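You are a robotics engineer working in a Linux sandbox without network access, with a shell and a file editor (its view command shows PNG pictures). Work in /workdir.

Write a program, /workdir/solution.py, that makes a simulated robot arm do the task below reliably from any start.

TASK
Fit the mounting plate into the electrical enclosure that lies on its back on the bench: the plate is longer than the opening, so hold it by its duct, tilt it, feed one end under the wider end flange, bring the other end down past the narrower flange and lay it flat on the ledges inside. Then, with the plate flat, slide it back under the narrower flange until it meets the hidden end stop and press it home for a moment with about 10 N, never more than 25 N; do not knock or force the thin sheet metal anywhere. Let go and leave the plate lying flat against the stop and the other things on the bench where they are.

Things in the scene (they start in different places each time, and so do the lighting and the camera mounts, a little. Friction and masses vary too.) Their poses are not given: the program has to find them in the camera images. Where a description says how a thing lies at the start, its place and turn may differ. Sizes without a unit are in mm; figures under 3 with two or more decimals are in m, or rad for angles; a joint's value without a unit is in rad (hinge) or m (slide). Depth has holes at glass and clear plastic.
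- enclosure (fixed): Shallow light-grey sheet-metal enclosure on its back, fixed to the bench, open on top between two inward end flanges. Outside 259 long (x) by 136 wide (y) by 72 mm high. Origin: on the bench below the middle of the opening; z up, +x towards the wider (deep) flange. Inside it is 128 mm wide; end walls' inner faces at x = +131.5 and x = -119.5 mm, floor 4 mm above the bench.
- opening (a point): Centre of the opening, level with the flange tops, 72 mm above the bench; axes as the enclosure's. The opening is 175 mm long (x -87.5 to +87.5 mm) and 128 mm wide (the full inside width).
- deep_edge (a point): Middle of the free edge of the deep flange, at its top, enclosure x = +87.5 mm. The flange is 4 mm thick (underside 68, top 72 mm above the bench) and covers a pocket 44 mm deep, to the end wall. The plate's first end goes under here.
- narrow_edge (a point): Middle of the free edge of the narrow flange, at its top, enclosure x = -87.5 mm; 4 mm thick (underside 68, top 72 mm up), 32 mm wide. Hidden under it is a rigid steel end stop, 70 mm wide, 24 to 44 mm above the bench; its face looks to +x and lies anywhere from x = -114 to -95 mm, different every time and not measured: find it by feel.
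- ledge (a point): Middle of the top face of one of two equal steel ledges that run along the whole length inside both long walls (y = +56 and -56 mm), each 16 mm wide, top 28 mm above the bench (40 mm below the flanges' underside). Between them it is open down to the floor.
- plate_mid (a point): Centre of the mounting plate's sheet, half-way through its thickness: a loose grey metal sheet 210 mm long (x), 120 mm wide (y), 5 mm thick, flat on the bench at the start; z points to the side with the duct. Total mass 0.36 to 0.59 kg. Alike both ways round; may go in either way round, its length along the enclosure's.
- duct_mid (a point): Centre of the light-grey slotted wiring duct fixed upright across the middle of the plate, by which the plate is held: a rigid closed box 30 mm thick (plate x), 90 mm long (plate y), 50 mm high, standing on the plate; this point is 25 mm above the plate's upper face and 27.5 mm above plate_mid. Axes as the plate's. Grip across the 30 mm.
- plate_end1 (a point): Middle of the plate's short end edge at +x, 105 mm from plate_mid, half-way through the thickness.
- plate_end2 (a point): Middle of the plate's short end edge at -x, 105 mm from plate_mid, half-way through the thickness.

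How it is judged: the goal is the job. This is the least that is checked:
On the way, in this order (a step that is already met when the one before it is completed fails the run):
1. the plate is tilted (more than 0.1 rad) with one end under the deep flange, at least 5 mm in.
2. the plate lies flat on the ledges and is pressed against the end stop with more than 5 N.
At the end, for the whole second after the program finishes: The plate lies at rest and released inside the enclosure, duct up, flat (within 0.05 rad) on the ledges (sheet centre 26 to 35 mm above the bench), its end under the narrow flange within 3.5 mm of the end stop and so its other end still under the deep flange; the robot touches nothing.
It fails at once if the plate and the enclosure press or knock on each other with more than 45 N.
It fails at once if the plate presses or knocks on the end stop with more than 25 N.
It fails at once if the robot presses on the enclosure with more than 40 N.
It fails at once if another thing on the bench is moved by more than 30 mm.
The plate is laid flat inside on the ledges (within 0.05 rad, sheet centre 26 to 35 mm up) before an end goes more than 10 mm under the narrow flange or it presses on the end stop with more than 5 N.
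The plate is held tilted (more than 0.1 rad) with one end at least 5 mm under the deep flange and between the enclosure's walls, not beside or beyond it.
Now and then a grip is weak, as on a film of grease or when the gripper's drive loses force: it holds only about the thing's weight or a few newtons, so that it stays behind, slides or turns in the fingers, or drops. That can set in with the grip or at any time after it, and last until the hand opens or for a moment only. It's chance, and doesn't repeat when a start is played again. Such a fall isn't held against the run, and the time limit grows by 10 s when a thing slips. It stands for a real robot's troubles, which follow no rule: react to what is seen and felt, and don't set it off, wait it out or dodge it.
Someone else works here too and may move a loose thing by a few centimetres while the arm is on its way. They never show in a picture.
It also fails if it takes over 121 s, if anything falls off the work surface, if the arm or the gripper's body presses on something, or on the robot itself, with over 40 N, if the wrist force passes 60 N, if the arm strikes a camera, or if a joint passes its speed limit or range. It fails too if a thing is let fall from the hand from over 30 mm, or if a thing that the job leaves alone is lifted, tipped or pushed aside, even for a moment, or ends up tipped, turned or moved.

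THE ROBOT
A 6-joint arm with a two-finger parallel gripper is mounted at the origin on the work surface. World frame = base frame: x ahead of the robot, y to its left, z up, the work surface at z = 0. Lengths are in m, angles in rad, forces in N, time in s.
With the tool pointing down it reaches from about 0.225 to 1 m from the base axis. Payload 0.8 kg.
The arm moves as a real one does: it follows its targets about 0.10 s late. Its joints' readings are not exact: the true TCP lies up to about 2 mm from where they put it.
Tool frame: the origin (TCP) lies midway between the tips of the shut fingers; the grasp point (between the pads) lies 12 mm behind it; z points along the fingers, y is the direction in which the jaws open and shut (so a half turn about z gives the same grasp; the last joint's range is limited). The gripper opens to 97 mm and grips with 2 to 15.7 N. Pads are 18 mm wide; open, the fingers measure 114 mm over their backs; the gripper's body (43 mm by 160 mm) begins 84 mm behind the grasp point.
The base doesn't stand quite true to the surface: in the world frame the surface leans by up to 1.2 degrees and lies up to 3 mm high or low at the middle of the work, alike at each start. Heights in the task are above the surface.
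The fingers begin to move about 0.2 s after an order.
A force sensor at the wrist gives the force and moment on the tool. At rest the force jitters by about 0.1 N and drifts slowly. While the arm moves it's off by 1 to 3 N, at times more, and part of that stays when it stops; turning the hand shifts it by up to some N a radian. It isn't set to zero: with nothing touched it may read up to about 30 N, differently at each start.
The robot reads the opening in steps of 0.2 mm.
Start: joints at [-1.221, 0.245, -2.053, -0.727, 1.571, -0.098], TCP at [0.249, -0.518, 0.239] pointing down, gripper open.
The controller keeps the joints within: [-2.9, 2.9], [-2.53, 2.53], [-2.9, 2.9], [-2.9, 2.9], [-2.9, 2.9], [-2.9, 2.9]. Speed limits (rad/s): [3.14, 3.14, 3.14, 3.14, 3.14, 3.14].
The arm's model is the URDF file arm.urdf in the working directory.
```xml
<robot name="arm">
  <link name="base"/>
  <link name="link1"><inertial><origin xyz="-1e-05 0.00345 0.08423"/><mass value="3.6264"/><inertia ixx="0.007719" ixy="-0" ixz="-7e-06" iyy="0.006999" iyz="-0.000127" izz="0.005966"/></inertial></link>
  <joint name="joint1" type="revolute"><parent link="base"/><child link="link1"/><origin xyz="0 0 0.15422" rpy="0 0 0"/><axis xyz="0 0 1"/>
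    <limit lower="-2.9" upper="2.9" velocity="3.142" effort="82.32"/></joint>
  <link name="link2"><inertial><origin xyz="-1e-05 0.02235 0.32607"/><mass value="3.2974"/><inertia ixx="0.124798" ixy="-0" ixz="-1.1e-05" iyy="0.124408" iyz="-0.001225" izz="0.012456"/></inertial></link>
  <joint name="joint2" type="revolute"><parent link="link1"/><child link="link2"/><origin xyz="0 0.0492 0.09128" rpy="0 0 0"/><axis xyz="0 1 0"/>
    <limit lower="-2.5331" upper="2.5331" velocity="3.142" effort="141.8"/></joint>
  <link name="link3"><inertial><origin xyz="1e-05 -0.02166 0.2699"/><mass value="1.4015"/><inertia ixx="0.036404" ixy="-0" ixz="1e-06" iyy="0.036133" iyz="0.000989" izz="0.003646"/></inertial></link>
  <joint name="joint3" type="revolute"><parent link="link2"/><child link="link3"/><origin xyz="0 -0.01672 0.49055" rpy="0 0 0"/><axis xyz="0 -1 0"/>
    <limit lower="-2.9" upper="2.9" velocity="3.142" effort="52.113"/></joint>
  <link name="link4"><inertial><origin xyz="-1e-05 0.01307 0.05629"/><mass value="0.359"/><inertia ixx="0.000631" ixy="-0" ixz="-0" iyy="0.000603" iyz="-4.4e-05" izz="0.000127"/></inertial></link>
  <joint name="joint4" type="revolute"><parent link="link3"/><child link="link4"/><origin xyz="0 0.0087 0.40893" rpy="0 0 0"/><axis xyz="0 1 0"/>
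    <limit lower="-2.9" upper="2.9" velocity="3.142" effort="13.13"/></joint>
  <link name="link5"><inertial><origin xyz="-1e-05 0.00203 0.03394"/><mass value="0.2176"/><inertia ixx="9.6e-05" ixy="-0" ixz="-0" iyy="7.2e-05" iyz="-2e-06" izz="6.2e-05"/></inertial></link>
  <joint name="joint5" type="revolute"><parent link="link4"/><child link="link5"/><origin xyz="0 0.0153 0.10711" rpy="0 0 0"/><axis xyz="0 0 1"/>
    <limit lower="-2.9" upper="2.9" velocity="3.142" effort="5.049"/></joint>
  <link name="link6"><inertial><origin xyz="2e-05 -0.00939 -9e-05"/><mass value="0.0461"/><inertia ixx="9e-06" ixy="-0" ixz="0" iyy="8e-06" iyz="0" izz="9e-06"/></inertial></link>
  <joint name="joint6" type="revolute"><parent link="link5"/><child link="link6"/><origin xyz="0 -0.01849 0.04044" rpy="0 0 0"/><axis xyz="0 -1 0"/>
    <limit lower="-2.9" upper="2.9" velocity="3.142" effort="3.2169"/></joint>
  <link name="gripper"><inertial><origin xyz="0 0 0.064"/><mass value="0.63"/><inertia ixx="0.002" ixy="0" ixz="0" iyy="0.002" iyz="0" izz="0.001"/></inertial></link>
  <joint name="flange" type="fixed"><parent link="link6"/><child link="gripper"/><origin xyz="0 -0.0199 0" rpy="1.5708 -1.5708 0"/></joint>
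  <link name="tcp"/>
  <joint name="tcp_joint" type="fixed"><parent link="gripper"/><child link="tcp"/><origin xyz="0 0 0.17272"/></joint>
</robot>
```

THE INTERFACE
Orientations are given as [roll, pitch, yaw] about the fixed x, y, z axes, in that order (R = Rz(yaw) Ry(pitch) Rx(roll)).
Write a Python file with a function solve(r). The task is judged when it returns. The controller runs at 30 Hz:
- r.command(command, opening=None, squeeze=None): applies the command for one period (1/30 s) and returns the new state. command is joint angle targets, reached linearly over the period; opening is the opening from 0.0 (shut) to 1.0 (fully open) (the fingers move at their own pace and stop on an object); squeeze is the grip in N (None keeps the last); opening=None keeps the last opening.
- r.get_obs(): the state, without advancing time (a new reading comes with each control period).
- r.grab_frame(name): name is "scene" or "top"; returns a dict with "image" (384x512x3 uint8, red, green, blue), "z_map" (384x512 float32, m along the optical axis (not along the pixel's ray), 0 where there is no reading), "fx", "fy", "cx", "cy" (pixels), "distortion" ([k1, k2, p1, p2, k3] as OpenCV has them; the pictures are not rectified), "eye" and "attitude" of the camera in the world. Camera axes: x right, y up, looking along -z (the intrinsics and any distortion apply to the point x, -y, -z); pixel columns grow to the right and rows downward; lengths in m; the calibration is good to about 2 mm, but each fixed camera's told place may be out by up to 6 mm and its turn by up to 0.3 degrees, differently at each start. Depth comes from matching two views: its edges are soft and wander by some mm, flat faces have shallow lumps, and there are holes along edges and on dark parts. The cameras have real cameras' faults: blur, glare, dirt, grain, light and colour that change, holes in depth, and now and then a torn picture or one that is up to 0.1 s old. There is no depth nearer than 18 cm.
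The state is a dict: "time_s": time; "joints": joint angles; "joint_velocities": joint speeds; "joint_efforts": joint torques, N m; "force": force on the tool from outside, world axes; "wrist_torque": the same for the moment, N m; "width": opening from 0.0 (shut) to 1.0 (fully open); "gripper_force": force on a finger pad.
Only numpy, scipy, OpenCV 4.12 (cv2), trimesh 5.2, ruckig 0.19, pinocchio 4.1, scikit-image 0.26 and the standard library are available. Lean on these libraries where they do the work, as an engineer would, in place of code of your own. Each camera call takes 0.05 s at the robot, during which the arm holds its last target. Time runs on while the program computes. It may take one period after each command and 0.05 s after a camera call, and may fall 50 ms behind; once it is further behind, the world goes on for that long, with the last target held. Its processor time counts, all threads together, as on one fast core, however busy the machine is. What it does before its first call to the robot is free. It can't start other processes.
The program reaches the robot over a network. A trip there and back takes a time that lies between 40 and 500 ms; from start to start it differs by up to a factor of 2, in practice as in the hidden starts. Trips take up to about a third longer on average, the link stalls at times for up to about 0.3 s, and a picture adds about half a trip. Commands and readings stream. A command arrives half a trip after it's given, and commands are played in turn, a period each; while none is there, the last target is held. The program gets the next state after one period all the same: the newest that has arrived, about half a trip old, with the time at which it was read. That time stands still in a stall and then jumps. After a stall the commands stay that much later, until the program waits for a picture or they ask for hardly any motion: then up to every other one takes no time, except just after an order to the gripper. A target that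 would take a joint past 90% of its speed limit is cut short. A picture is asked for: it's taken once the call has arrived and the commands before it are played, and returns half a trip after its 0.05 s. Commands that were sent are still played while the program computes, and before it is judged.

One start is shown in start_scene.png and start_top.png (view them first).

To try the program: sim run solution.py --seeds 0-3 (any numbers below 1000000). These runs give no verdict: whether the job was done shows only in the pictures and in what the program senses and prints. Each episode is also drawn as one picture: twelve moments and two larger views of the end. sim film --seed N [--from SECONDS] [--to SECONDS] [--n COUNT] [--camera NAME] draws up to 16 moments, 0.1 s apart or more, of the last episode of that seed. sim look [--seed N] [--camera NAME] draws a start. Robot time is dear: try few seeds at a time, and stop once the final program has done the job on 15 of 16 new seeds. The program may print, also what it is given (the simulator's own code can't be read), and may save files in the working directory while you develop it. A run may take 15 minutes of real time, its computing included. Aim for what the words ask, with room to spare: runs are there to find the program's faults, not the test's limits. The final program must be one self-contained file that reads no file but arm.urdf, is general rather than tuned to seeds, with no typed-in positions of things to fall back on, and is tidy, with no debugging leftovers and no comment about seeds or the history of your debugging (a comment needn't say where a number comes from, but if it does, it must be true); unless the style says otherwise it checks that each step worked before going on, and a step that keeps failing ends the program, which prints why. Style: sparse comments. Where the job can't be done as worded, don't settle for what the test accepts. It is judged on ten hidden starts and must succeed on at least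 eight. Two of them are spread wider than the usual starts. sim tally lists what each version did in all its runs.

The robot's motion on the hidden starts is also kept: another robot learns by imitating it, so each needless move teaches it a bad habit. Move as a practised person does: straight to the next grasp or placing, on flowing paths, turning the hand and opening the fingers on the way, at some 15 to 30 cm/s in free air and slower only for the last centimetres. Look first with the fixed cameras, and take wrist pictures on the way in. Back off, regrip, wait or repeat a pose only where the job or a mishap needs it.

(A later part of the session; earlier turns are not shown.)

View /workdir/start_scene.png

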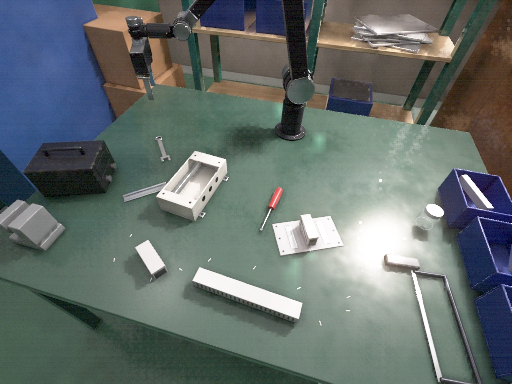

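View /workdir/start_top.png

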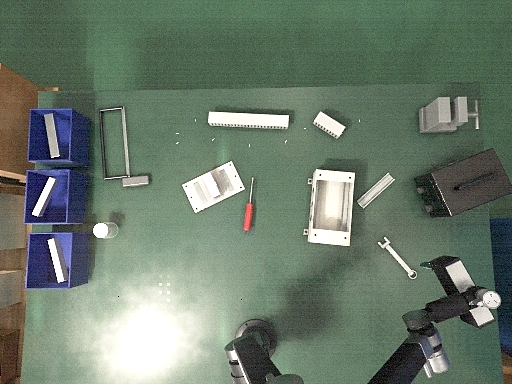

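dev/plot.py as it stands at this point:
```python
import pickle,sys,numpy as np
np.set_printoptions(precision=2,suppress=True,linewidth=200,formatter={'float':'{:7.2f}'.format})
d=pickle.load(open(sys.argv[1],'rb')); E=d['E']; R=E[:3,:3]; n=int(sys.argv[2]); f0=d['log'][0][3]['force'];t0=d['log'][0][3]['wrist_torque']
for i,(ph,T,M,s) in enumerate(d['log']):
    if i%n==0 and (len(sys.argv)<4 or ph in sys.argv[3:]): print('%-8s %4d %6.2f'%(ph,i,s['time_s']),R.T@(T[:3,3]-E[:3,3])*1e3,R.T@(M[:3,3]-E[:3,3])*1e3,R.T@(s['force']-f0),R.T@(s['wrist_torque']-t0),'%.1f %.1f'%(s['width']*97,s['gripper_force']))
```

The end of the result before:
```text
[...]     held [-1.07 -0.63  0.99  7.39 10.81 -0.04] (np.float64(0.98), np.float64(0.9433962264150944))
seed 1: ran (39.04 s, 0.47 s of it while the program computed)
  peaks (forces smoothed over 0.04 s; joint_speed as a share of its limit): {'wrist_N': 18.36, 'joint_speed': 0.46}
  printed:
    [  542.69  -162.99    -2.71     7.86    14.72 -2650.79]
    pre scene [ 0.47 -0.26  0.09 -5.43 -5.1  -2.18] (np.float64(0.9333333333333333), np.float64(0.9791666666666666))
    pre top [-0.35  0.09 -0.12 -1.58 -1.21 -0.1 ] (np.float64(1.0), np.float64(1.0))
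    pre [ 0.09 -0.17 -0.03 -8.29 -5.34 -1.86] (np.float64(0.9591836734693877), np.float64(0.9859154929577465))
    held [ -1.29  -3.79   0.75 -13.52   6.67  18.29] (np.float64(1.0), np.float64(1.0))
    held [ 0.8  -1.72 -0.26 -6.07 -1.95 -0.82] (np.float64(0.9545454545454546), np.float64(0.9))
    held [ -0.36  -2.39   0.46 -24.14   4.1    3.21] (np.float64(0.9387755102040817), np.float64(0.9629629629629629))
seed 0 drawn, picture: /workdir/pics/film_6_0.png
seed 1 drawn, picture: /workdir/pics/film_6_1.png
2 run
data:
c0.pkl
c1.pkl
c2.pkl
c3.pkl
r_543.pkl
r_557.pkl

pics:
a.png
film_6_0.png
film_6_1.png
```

View /workdir/pics/film_6_0.png

```bash
cd /workdir; python dev/plot.py data/r_557.pkl 4
```

```bash
cd /workdir; python dev/plot.py data/r_543.pkl 6
```

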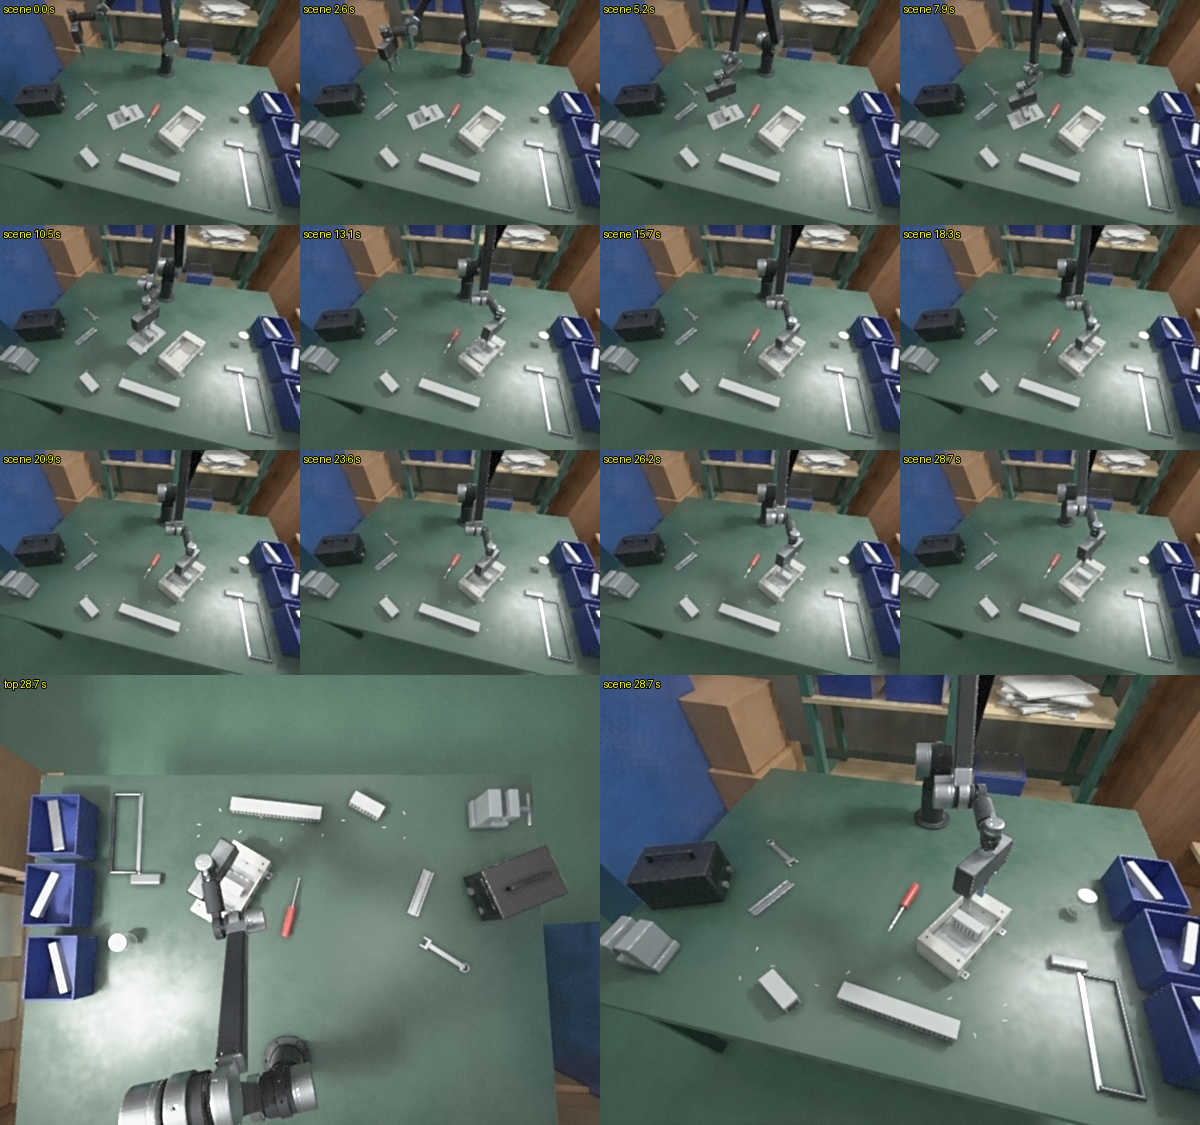

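```text
approach    0   1.32 [ -88.06  749.68  240.88] [ -88.06  749.70  240.88] [   0.00    0.00    0.00] [   0.00    0.00    0.00] 97.1 0.0
approach    4   1.50 [ -88.36  747.48  240.07] [ -88.05  749.70  240.87] [   0.09    0.01    0.07] [  -0.00    0.00    0.00] 97.1 0.0
approach    8   1.62 [ -89.94  735.78  235.79] [ -88.06  749.70  240.87] [  -0.01    0.03    0.27] [   0.01   -0.00   -0.00] 97.1 0.0
approach   12   1.73 [ -93.30  711.02  226.73] [ -88.06  749.69  240.88] [   0.05    0.02    0.02] [   0.00    0.00    0.00] 97.1 0.0
approach   16   1.89 [ -97.67  678.72  214.90] [ -88.21  749.49  240.88] [  -0.27   -0.23    0.08] [   0.01   -0.02   -0.00] 95.4 0.0
approach   20   2.00 [-102.19  645.31  202.68] [ -91.03  744.84  240.19] [  -0.34    0.67    0.89] [   0.03   -0.01    0.01] 82.5 0.0
approach   24   2.13 [-106.71  611.91  190.45] [ -93.81  725.20  231.36] [   0.83    0.69    1.33] [   0.01   -0.01    0.01] 77.9 0.0
approach   28   2.26 [-111.23  578.50  178.23] [ -97.57  697.10  220.22] [  -0.72   -1.35    1.74] [  -0.02   -0.02    0.01] 77.7 0.0
approach   32   2.42 [-115.75  545.10  166.00] [-103.44  655.37  207.08] [  -0.41   -0.43   -1.53] [  -0.06   -0.02    0.01] 77.7 0.0
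approach   36   2.58 [-120.27  511.69  153.77] [-107.37  628.17  200.13] [   0.26    1.33    0.96] [  -0.01   -0.04    0.02] 77.7 0.0
approach   40   2.66 [-124.79  478.28  141.55] [-110.57  611.38  194.77] [  -1.03   -0.05    0.19] [  -0.06   -0.04    0.03] 77.7 0.0
approach   44   2.83 [-129.31  444.88  129.32] [-116.11  569.69  179.04] [   0.22   -0.97    0.31] [  -0.11   -0.04    0.03] 77.7 0.0
approach   48   2.95 [-133.84  411.47  117.09] [-120.64  538.12  167.45] [  -1.95   -0.82    1.11] [  -0.13   -0.03    0.03] 77.7 0.0
approach   52   3.11 [-138.34  378.21  104.92] [-126.37  498.20  152.83] [  -1.68   -2.46   -0.00] [  -0.15   -0.02    0.03] 77.7 0.0
approach   56   3.19 [-142.34  348.63   94.09] [-129.37  477.18  145.13] [  -1.66    1.41    1.13] [  -0.15   -0.02    0.03] 77.7 0.0
approach   60   3.36 [-144.83  330.23   87.36] [-134.80  435.06  129.43] [  -2.68    1.77   -0.60] [  -0.18    0.01    0.03] 77.7 0.0
approach   64   3.48 [-145.64  324.24   85.17] [-135.76  403.38  115.93] [  -0.59   -1.37   -0.84] [  -0.20   -0.00    0.01] 77.7 0.0
down       68   4.83 [-145.70  323.79   84.96] [-145.69  323.78   85.00] [  -1.74    0.60    0.10] [  -0.22    0.05    0.01] 77.7 0.0
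down       72   4.98 [-145.68  323.79   82.04] [-145.70  323.77   85.00] [  -1.74    0.43   -0.02] [  -0.22    0.05    0.01] 77.7 0.0
down       76   5.13 [-145.61  323.79   70.44] [-145.69  323.77   84.99] [  -1.70    0.65    0.11] [  -0.24    0.05    0.01] 77.7 0.0
down       80   5.24 [-145.55  323.79   54.25] [-145.71  323.78   84.99] [  -1.74    0.63    0.14] [  -0.23    0.04    0.01] 77.7 0.0
down       84   5.39 [-145.53  323.79   37.85] [-146.34  323.72   83.95] [  -1.13    0.30    0.00] [  -0.23    0.03    0.01] 77.7 0.0
down       88   5.53 [-145.55  323.79   22.99] [-148.28  323.47   76.41] [  -1.79    0.93    1.54] [  -0.22    0.04    0.01] 77.7 0.0
down       92   5.62 [-145.57  323.79   15.96] [-149.61  323.38   66.44] [  -0.99    0.16    0.61] [  -0.23    0.04    0.02] 77.7 0.0
close      96   5.80 [-145.57  323.79   15.30] [-149.90  323.58   43.32] [  -2.74    0.39    0.66] [  -0.22    0.03    0.01] 77.7 0.0
close     100   5.92 [-145.57  323.79   15.30] [-149.47  323.78   29.13] [  -2.77    0.64    1.05] [  -0.21    0.06   -0.00] 77.7 0.0
close     104   6.07 [-145.57  323.79   15.30] [-146.84  323.65   16.69] [  -1.37    0.04    0.22] [  -0.23    0.04    0.00] 77.7 0.0
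close     108   6.20 [-145.57  323.79   15.30] [-146.27  323.60   15.15] [  -1.83    0.41    0.28] [  -0.23    0.05    0.01] 77.7 0.0
close     112   6.33 [-145.57  323.79   15.30] [-145.92  323.62   15.03] [  -1.78    0.76    0.40] [  -0.23    0.05    0.01] 77.0 0.0
close     116   6.47 [-145.57  323.79   15.30] [-145.61  323.66   14.92] [  -1.69    0.57    0.21] [  -0.23    0.05    0.01] 60.2 0.0
close     120   6.56 [-145.57  323.79   15.30] [-145.51  323.68   14.87] [  -1.82    0.73    0.02] [  -0.23    0.05    0.00] 46.9 0.0
close     124   6.73 [-145.57  323.79   15.30] [-145.46  323.70   14.86] [  -1.66    0.95    1.31] [  -0.17   -0.12   -0.00] 30.1 15.7
close     128   6.86 [-145.57  323.79   15.30] [-145.45  323.70   14.86] [  -1.39    0.99    1.20] [  -0.19   -0.12    0.01] 30.1 15.7
close     132   7.00 [-145.57  323.79   15.30] [-145.46  323.69   14.86] [  -1.42    0.71    1.21] [  -0.19   -0.12    0.00] 30.1 15.7
close     136   7.13 [-145.57  323.79   15.30] [-145.45  323.70   14.86] [  -1.45    0.95    1.11] [  -0.18   -0.13    0.01] 30.1 15.7
close     140   7.23 [-145.57  323.79   15.30] [-145.46  323.70   14.86] [  -1.54    0.83    1.23] [  -0.18   -0.13    0.01] 30.1 15.7
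lift      144   7.38 [-145.57  323.79   15.35] [-145.46  323.70   14.87] [  -1.70    0.96    1.20] [  -0.19   -0.12   -0.00] 30.1 15.7
lift      148   7.53 [-145.58  323.84   19.41] [-145.46  323.70   14.87] [  -1.50    0.87    1.16] [  -0.19   -0.12    0.00] 30.1 15.7
lift      152   7.66 [-145.61  323.92   34.86] [-145.45  323.70   14.86] [  -1.49    0.76    1.17] [  -0.19   -0.12    0.00] 30.1 15.7
lift      156   7.78 [-145.56  323.78   54.07] [-145.45  323.69   14.86] [  -1.51    0.86    1.21] [  -0.18   -0.13    0.00] 30.1 15.7
lift      160   7.91 [-144.41  321.20   69.59] [-144.42  323.79   15.03] [  -1.55   -0.01   -4.01] [  -0.22    0.20    0.01] 30.1 15.7
lift      164   8.01 [-139.65  310.61   82.51] [-142.63  323.91   19.37] [  -1.46    1.50   -6.57] [  -0.22    0.01    0.00] 30.1 15.7
lift      168   8.21 [-130.30  289.79   93.82] [-143.33  323.52   47.69] [   0.19    0.43   -4.06] [  -0.22    0.07    0.01] 30.1 15.7
lift      172   8.32 [-117.07  260.38  103.02] [-142.54  323.21   62.51] [  -3.01    2.35   -3.84] [  -0.17    0.08   -0.01] 30.1 15.7
lift      176   8.47 [-101.64  226.07  109.41] [-139.60  316.38   76.52] [  -1.08    2.34   -5.11] [  -0.13    0.07    0.00] 30.1 15.7
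lift      180   8.59 [ -91.63  203.78  112.15] [-135.15  300.06   89.17] [  -2.24    1.42   -6.14] [  -0.13    0.06    0.00] 30.1 15.7
lift      184   8.73 [ -89.93  200.00  112.50] [-124.38  271.68  101.12] [  -3.32   -0.28   -3.30] [  -0.15    0.05    0.01] 30.1 15.7
insert    188  10.02 [ -89.18  196.07  113.07] [ -89.61  199.46  112.88] [  -1.37    0.36   -4.85] [  -0.17    0.00    0.02] 30.1 15.7
insert    192  10.16 [ -84.54  172.68  116.44] [ -89.64  199.55  112.88] [  -1.49    0.11   -4.96] [  -0.16    0.01    0.02] 30.1 15.7
insert    196  10.29 [ -76.41  135.40  121.81] [ -89.63  199.53  112.89] [  -1.60    0.31   -4.93] [  -0.17   -0.00    0.02] 30.1 15.7
insert    200  10.42 [ -67.75  100.22  126.84] [ -89.66  199.64  112.89] [  -1.72    1.26   -4.89] [  -0.02    0.04    0.02] 30.1 15.7
insert    204  10.55 [ -59.32   69.46  131.16] [ -88.28  185.95  116.45] [  -3.20    1.61   -4.19] [   0.00   -0.01    0.03] 30.1 15.7
insert    208  10.69 [ -51.55   43.70  134.69] [ -79.25  150.97  121.25] [  -4.56    0.26   -2.14] [  -0.16   -0.13    0.06] 30.1 15.7
insert    212  10.82 [ -44.87   23.52  137.32] [ -67.26  116.08  123.99] [  -2.13    2.50   -5.79] [  -0.17   -0.32    0.09] 30.1 15.7
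insert    216  10.95 [ -39.73    9.49  138.97] [ -59.39   85.60  128.25] [  -3.65    0.25   -4.86] [  -0.19   -0.36    0.11] 30.1 15.7
insert    220  11.07 [ -36.24    1.86  138.94] [ -51.94   59.43  131.79] [  -1.60   -0.31   -6.11] [  -0.17   -0.47    0.13] 30.1 15.7
insert    224  11.22 [ -33.20   -0.80  134.39] [ -44.99   36.74  134.75] [   0.26    0.17   -6.52] [  -0.07   -0.54    0.12] 30.1 15.7
insert    228  11.35 [ -29.26   -0.95  124.30] [ -40.87   18.70  137.55] [  -1.07    0.65   -4.16] [  -0.16   -0.59    0.17] 30.1 15.7
insert    232  11.42 [ -24.40   -0.13  112.08] [ -38.95   11.50  138.45] [  -2.06    1.09   -6.28] [  -0.16   -0.61    0.17] 30.1 15.7
insert    236  11.57 [ -18.85    0.55  101.77] [ -35.44    1.98  138.37] [  -0.93   -0.10   -4.36] [  -0.14   -0.62    0.18] 30.1 15.7
insert    240  11.73 [ -12.28    0.71   94.28] [ -33.60   -2.61  132.89] [  -2.80    0.42   -4.00] [  -0.08   -0.64    0.16] 30.1 15.7
insert    244  11.88 [  -4.61    0.71   88.04] [ -29.95   -3.09  121.31] [  -1.28    1.64   -4.97] [  -0.10   -0.61    0.17] 30.1 15.7
insert    248  12.01 [   3.15    0.72   83.13] [ -22.88   -0.45  107.32] [  -1.72    0.99   -5.95] [  -0.07   -0.66    0.16] 30.1 15.7
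insert    252  12.16 [  10.87    0.71   79.65] [ -15.48    0.49   96.93] [  -1.73   -0.09   -5.69] [  -0.09   -0.62    0.16] 30.1 15.7
insert    256  12.29 [  18.68    0.71   76.90] [  -8.37    0.75   90.66] [  -1.36   -0.13   -5.13] [  -0.10   -0.62    0.16] 30.1 15.7
insert    260  12.43 [  24.74    0.72   74.62] [  -0.42    0.79   85.23] [  -0.43   -0.20   -4.82] [  -0.09   -0.61    0.16] 30.1 15.7
insert    264  12.56 [  26.96    0.72   72.32] [   7.40    0.73   81.17] [  -1.04   -0.99   -4.69] [  -0.10   -0.59    0.15] 30.1 15.7
insert    268  12.69 [  25.98    0.72   68.19] [  15.30    0.68   78.17] [  -1.35    0.83   -4.81] [  -0.10   -0.58    0.15] 30.1 15.7
insert    272  12.82 [  24.22    0.72   62.26] [  22.53    0.69   75.58] [  -1.14    0.22   -4.93] [  -0.09   -0.58    0.15] 30.1 15.7
insert    276  12.92 [  22.31    0.72   56.23] [  25.52    0.33   74.49] [  -1.27    0.50   -5.09] [  -0.08   -0.60    0.14] 30.1 15.7
insert    280  13.09 [  19.87    0.72   50.30] [  32.06    1.57   67.84] [  -0.94   -0.29   -5.17] [  -0.08   -0.58    0.13] 30.1 15.7
insert    284  13.18 [  18.23    0.72   46.63] [  31.74    1.87   64.60] [  -1.36    0.13   -4.11] [  -0.11   -0.39    0.12] 30.1 15.7
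insert    288  13.35 [  17.95    0.72   46.02] [  28.77    1.36   57.61] [  -2.36   -0.27   -4.45] [  -0.14   -0.23    0.07] 30.1 15.7
rest      292  13.45 [  17.95    0.72   46.02] [  27.15    1.44   53.07] [  -0.65   -0.72   -3.50] [  -0.15   -0.15    0.06] 30.1 15.7
rest      296  13.61 [  17.95    0.72   46.02] [  24.06    1.44   46.83] [  -1.22    0.07   -5.74] [  -0.16   -0.03    0.03] 30.1 15.7
rest      300  13.74 [  17.95    0.72   46.02] [  20.94    0.99   45.28] [  -1.25    0.17   -4.91] [  -0.16    0.04    0.02] 30.1 15.7
rest      304  13.88 [  17.95    0.72   46.02] [  19.42    0.84   45.56] [  -1.40    0.44   -5.15] [  -0.16    0.03    0.02] 30.1 15.7
rest      308  13.98 [  17.95    0.72   46.02] [  18.89    0.87   45.68] [  -1.16    0.26   -4.42] [  -0.15    0.02    0.02] 30.1 15.7
rest      312  14.16 [  17.95    0.72   46.02] [  18.25    0.82   45.90] [  -1.27   -0.06   -4.89] [  -0.15    0.03    0.02] 30.1 15.7
rest      316  14.29 [  17.95    0.72   46.02] [  18.06    0.80   45.96] [  -1.27   -0.09   -4.93] [  -0.15    0.02    0.02] 30.1 15.7
land      320  14.38 [  17.95    0.72   45.82] [  18.00    0.79   45.98] [  -1.35    0.21   -5.04] [  -0.15    0.02    0.02] 30.1 15.7
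land      324  14.55 [  17.95    0.72   45.42] [  17.96    0.76   46.00] [  -1.27    0.11   -4.90] [  -0.15    0.03    0.02] 30.1 15.7
land      328  14.68 [  17.95    0.72   45.02] [  17.95    0.75   46.01] [  -1.22    0.10   -4.99] [  -0.15    0.02    0.02] 30.1 15.7
land      332  14.80 [  17.95    0.72   44.62] [  17.94    0.73   46.02] [  -1.31    0.23   -5.00] [  -0.16    0.03    0.01] 30.1 15.7
land      336  14.96 [  17.95    0.72   44.22] [  18.03    0.83   45.66] [  -1.07    0.38   -4.80] [  -0.14    0.00    0.02] 30.1 15.7
land      340  15.09 [  17.95    0.72   43.82] [  18.25    1.05   44.76] [  -0.97    0.08   -4.89] [  -0.15    0.02    0.01] 30.1 15.7
land      344  15.22 [  17.95    0.72   43.42] [  18.23    1.03   44.38] [  -1.47    0.06   -4.95] [  -0.17    0.03    0.02] 30.1 15.7
land      348  15.34 [  17.95    0.72   43.02] [  18.06    0.87   44.21] [  -1.23    0.34   -5.03] [  -0.16    0.02    0.02] 30.1 15.7
land      352  15.45 [  17.95    0.72   42.62] [  17.97    0.80   43.98] [  -1.45   -0.03   -4.76] [  -0.15    0.03    0.02] 30.1 15.7
land      356  15.62 [  17.95    0.72   42.22] [  17.87    0.72   43.54] [  -1.59   -0.07   -4.65] [  -0.13    0.05    0.02] 30.1 15.7
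land      360  15.73 [  17.95    0.72   41.82] [  17.74    0.63   43.39] [  -1.39    0.03   -3.72] [  -0.08    0.11    0.00] 30.1 15.7
land      364  15.89 [  17.95    0.72   41.42] [  17.59    0.53   43.14] [  -1.13    0.17   -2.47] [   0.01    0.18   -0.01] 30.1 15.7
rest2     368  15.99 [  17.95    0.72   41.12] [  17.51    0.46   42.97] [  -0.75    0.18   -1.46] [   0.01    0.24   -0.01] 30.1 15.7
rest2     372  16.08 [  17.95    0.72   41.12] [  17.48    0.43   42.73] [  -1.30   -0.20   -1.51] [  -0.04    0.30    0.03] 30.1 15.7
rest2     376  16.27 [  17.95    0.72   41.12] [  17.40    0.42   42.18] [  -0.76    0.37    0.51] [  -0.00    0.38    0.01] 30.1 15.7
rest2     380  16.40 [  17.95    0.72   41.12] [  17.28    0.32   42.00] [   0.08    1.14    3.25] [   0.08    0.36   -0.02] 30.1 15.8
rest2     384  16.56 [  17.95    0.72   41.12] [  17.06    0.15   41.99] [  -0.16    1.21    3.77] [   0.15    0.35   -0.02] 30.1 15.8
rest2     388  16.68 [  17.95    0.72   41.12] [  17.05    0.13   41.99] [  -0.07    1.16    4.84] [   0.18    0.32   -0.02] 30.1 15.8
rest2     392  16.78 [  17.95    0.72   41.12] [  17.04    0.12   41.99] [  -0.00    1.52    5.71] [   0.20    0.26   -0.01] 30.1 15.7
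rest2     396  16.89 [  17.95    0.72   41.12] [  17.04    0.13   41.98] [  -0.12    1.48    5.61] [   0.21    0.26   -0.01] 30.1 15.7
slide     400  17.07 [  17.75    0.72   41.12] [  17.04    0.12   41.99] [   0.16    1.34    5.58] [   0.21    0.26    0.00] 30.1 15.7
slide     404  17.18 [  17.48    0.72   41.12] [  17.04    0.12   41.99] [  -0.02    1.51    5.68] [   0.20    0.27    0.00] 30.1 15.7
slide     408  17.34 [  17.22    0.72   41.12] [  17.03    0.13   41.99] [  -0.06    1.38    5.70] [   0.20    0.26   -0.00] 30.1 15.7
slide     412  17.49 [  16.95    0.72   41.12] [  17.04    0.12   41.99] [  -0.03    1.49    5.69] [   0.20    0.27    0.00] 30.1 15.7
slide     416  17.62 [  16.68    0.72   41.12] [  17.04    0.13   41.98] [  -0.05    1.48    5.64] [   0.21    0.27   -0.00] 30.1 15.7
slide     420  17.70 [  16.42    0.72   41.12] [  17.04    0.13   41.99] [  -0.05    1.39    5.64] [   0.20    0.26   -0.00] 30.1 15.7
slide     424  17.89 [  16.15    0.72   41.12] [  16.94    0.03   41.99] [   0.12    0.98    3.91] [   0.19    0.27   -0.03] 30.1 15.7
slide     428  17.99 [  15.88    0.72   41.12] [  16.50   -0.30   41.99] [   0.53    0.73    5.53] [   0.12    0.20    0.00] 30.1 15.7
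slide     432  18.15 [  15.62    0.72   41.12] [  16.13   -0.44   42.00] [   0.44    0.65    5.52] [   0.09    0.16    0.01] 30.1 15.7
slide     436  18.29 [  15.35    0.72   41.12] [  15.94   -0.48   41.99] [   0.33    0.45    5.39] [   0.08    0.16    0.01] 30.1 15.7
slide     440  18.38 [  15.08    0.72   41.12] [  15.80   -0.52   42.00] [   0.45    0.32    5.46] [   0.08    0.14    0.01] 30.1 15.7
slide     444  18.54 [  14.82    0.72   41.12] [  15.45   -0.57   41.99] [   0.53    0.35    5.55] [   0.02    0.12    0.01] 30.1 15.7
slide     448  18.69 [  14.55    0.72   41.12] [  15.13   -0.60   42.00] [   0.58    0.28    5.34] [   0.01    0.11    0.02] 30.1 15.7
slide     452  18.82 [  14.28    0.72   41.12] [  14.87   -0.61   41.99] [   0.58    0.01    5.32] [   0.00    0.11    0.02] 30.1 15.7
slide     456  18.95 [  14.02    0.72   41.12] [  14.58   -0.62   42.00] [   0.49    0.02    5.16] [   0.00    0.12    0.02] 30.1 15.7
slide     460  19.05 [  13.75    0.72   41.12] [  14.41   -0.62   42.00] [   0.30    0.25    5.35] [   0.00    0.12    0.02] 30.1 15.7
slide     464  19.22 [  13.48    0.72   41.12] [  14.13   -0.62   41.99] [   0.66    0.10    5.44] [  -0.00    0.12    0.02] 30.1 15.7
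slide     468  19.37 [  13.22    0.72   41.12] [  13.74   -0.63   42.00] [   0.55    0.26    5.09] [  -0.01    0.11    0.02] 30.1 15.7
slide     472  19.48 [  12.95    0.72   41.12] [  13.51   -0.64   42.01] [   0.56    0.26    4.99] [  -0.01    0.11    0.02] 30.1 15.7
slide     476  19.57 [  12.68    0.72   41.12] [  13.32   -0.64   42.00] [   0.37    0.03    5.21] [  -0.02    0.11    0.03] 30.1 15.7
slide     480  19.76 [  12.42    0.72   41.12] [  12.98   -0.63   42.00] [   0.54    0.07    5.19] [  -0.01    0.11    0.02] 30.1 15.7
slide     484  19.88 [  12.15    0.72   41.12] [  12.73   -0.64   42.00] [   0.65    0.18    5.25] [  -0.01    0.10    0.02] 30.1 15.7
slide     488  20.02 [  11.88    0.72   41.12] [  12.46   -0.63   42.00] [   0.61    0.10    5.36] [  -0.01    0.11    0.03] 30.1 15.7
slide     492  20.15 [  11.62    0.72   41.12] [  12.20   -0.64   42.00] [   0.28    0.17    5.48] [  -0.02    0.12    0.02] 30.1 15.7
slide     496  20.29 [  11.35    0.72   41.12] [  11.97   -0.64   42.00] [   0.50    0.04    5.36] [  -0.01    0.11    0.02] 30.1 15.7
slide     500  20.43 [  11.08    0.72   41.12] [  11.66   -0.64   42.01] [   0.50    0.11    5.18] [  -0.01    0.11    0.02] 30.1 15.7
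slide     504  20.56 [  10.82    0.72   41.12] [  11.34   -0.64   42.01] [   0.43    0.01    5.24] [  -0.01    0.11    0.01] 30.1 15.7
slide     508  20.67 [  10.55    0.72   41.12] [  11.11   -0.64   42.01] [   0.40   -0.07    5.16] [  -0.01    0.11    0.02] 30.1 15.7
slide     512  20.78 [  10.28    0.72   41.12] [  10.92   -0.64   42.01] [   0.55    0.22    5.32] [  -0.02    0.10    0.02] 30.1 15.7
slide     516  20.92 [  10.02    0.72   41.12] [  10.64   -0.64   42.01] [   0.72    0.19    5.12] [  -0.02    0.11    0.02] 30.1 15.7
slide     520  21.09 [   9.75    0.72   41.12] [  10.45   -0.65   42.01] [   1.12    0.47    6.47] [   0.05   -0.03    0.01] 30.1 15.7
slide     524  21.22 [   9.48    0.72   41.12] [  10.45   -0.66   42.00] [   1.85    0.99    7.79] [   0.13   -0.19    0.01] 30.1 15.7
slide     528  21.32 [   9.22    0.72   41.12] [  10.45   -0.66   41.98] [   2.81    1.56    8.72] [   0.22   -0.36    0.01] 30.1 15.7
slide     532  21.49 [   8.95    0.72   41.12] [  10.45   -0.67   41.97] [   4.06    1.81    9.60] [   0.25   -0.50   -0.00] 30.1 15.8
slide     536  21.61 [   8.68    0.72   41.12] [  10.45   -0.66   41.96] [   4.73    2.11   10.32] [   0.31   -0.64    0.00] 30.1 15.8
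slide     540  21.75 [   8.42    0.72   41.12] [  10.46   -0.68   41.95] [   5.43    2.20   11.10] [   0.35   -0.80    0.01] 30.1 15.8
slide     544  21.89 [   8.15    0.72   41.12] [  10.44   -0.68   41.94] [   6.26    2.90   12.11] [   0.43   -0.97    0.01] 30.1 15.8
slide     548  22.01 [   7.88    0.72   41.12] [  10.46   -0.69   41.93] [   6.47    2.84   12.59] [   0.43   -1.06    0.02] 30.1 15.7
slide     552  22.12 [   7.62    0.72   41.12] [  10.45   -0.70   41.92] [   7.38    3.55   13.83] [   0.51   -1.23    0.02] 30.1 15.7
slide     556  22.15 [   7.35    0.72   41.12] [  10.45   -0.69   41.92] [   7.66    3.49   13.81] [   0.52   -1.24    0.02] 30.1 15.7
slide     560  22.42 [   7.08    0.72   41.12] [  10.47   -0.71   41.89] [   8.92    4.19   15.67] [   0.64   -1.55    0.02] 30.1 15.7
slide     564  22.56 [   6.82    0.72   41.12] [  10.46   -0.72   41.88] [   8.75    4.19   15.68] [   0.62   -1.57    0.03] 30.1 15.7
press     568  22.69 [   6.75    0.72   41.12] [  10.46   -0.73   41.88] [  10.07    5.37   17.60] [   0.84   -1.81    0.03] 30.1 15.7
press     572  22.81 [   6.75    0.72   41.12] [  10.46   -0.72   41.86] [  10.55    5.91   18.32] [   0.91   -1.90    0.03] 30.1 15.7
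press     576  22.96 [   6.75    0.72   41.12] [  10.46   -0.74   41.84] [  12.10    5.60   18.99] [   0.89   -2.18    0.07] 30.1 15.7
press     580  23.07 [   6.75    0.72   41.12] [  10.46   -0.75   41.83] [  11.91    5.67   19.02] [   0.86   -2.20    0.07] 30.1 15.7
press     584  23.18 [   6.75    0.72   41.12] [  10.46   -0.75   41.83] [  11.90    5.65   19.14] [   0.86   -2.20    0.07] 30.1 15.7
press     588  23.32 [   6.75    0.72   41.12] [  10.47   -0.75   41.83] [  11.81    5.49   19.13] [   0.86   -2.20    0.07] 30.1 15.7
press     592  23.49 [   6.75    0.72   41.12] [  10.46   -0.75   41.83] [  11.70    5.35   19.12] [   0.87   -2.20    0.07] 30.1 15.7
press     596  23.62 [   6.75    0.72   41.12] [  10.46   -0.76   41.84] [  11.89    5.57   19.04] [   0.86   -2.20    0.06] 30.1 15.7
press     600  23.73 [   6.75    0.72   41.12] [  10.46   -0.76   41.84] [  11.82    5.60   19.11] [   0.86   -2.20    0.07] 30.1 15.7
press     604  23.87 [   6.75    0.72   41.12] [  10.46   -0.75   41.83] [  11.97    5.51   19.08] [   0.87   -2.21    0.06] 30.1 15.7
press     608  24.02 [   6.75    0.72   41.12] [  10.46   -0.75   41.83] [  11.86    5.51   19.12] [   0.87   -2.20    0.07] 30.1 15.7
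open      612  24.06 [   6.75    0.72   41.12] [  10.47   -0.75   41.83] [  11.78    5.61   19.04] [   0.87   -2.20    0.07] 30.1 15.7
open      616  24.06 [   6.75    0.72   41.12] [  10.47   -0.75   41.83] [  11.78    5.61   19.04] [   0.87   -2.20    0.07] 30.1 15.7
open      620  24.43 [   6.75    0.72   41.12] [  10.46   -0.75   41.83] [  11.74    5.54   19.15] [   0.87   -2.20    0.07] 30.1 15.7
open      624  24.50 [   6.75    0.72   41.12] [  10.46   -0.75   41.83] [  11.73    5.64   19.03] [   0.86   -2.20    0.07] 30.1 15.7
open      628  24.66 [   6.75    0.72   41.12] [  10.47   -0.75   41.83] [  11.80    5.41   18.99] [   0.86   -2.20    0.06] 30.1 15.7
open      632  24.82 [   6.75    0.72   41.12] [   8.24   -0.30   40.98] [  -1.22   -0.03   -0.60] [  -0.16    0.02    0.02] 40.4 0.0
open      636  24.96 [   6.75    0.72   41.12] [   7.20    0.48   40.47] [  -1.12   -0.02    0.07] [  -0.17    0.02    0.02] 56.2 0.0
open      640  25.07 [   6.75    0.72   41.12] [   6.97    0.77   40.43] [  -1.50   -0.08    0.17] [  -0.17    0.03    0.02] 58.1 0.0
out       644  25.23 [   6.75    0.72   43.61] [   6.86    0.95   40.39] [  -1.61    0.10    0.13] [  -0.17    0.02    0.01] 58.1 0.0
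out       648  25.32 [   6.75    0.72   58.85] [   6.82    1.01   40.39] [  -1.26    0.05    0.21] [  -0.17    0.01    0.02] 58.1 0.0
out       652  25.48 [   6.75    0.72   84.45] [   6.81    1.06   40.37] [  -1.43   -0.12    0.02] [  -0.17    0.02    0.02] 58.1 0.0
out       656  25.61 [   6.75    0.72  111.12] [   7.46    1.71   39.74] [  -2.09    0.26   -0.12] [  -0.18    0.04    0.03] 58.1 0.0
out       660  25.73 [   6.75    0.72  137.44] [   8.87    2.94   45.44] [   0.11    0.86   -0.67] [  -0.17    0.02    0.01] 58.1 0.0
out       664  25.78 [   6.75    0.72  156.30] [   8.57    2.53   54.66] [  -0.67   -0.62   -0.67] [  -0.18    0.04    0.02] 58.1 0.0
out       668  26.02 [   6.75    0.72  161.06] [   7.46    1.17  103.78] [  -0.94    1.50    0.44] [  -0.16    0.01    0.02] 58.1 0.0
```

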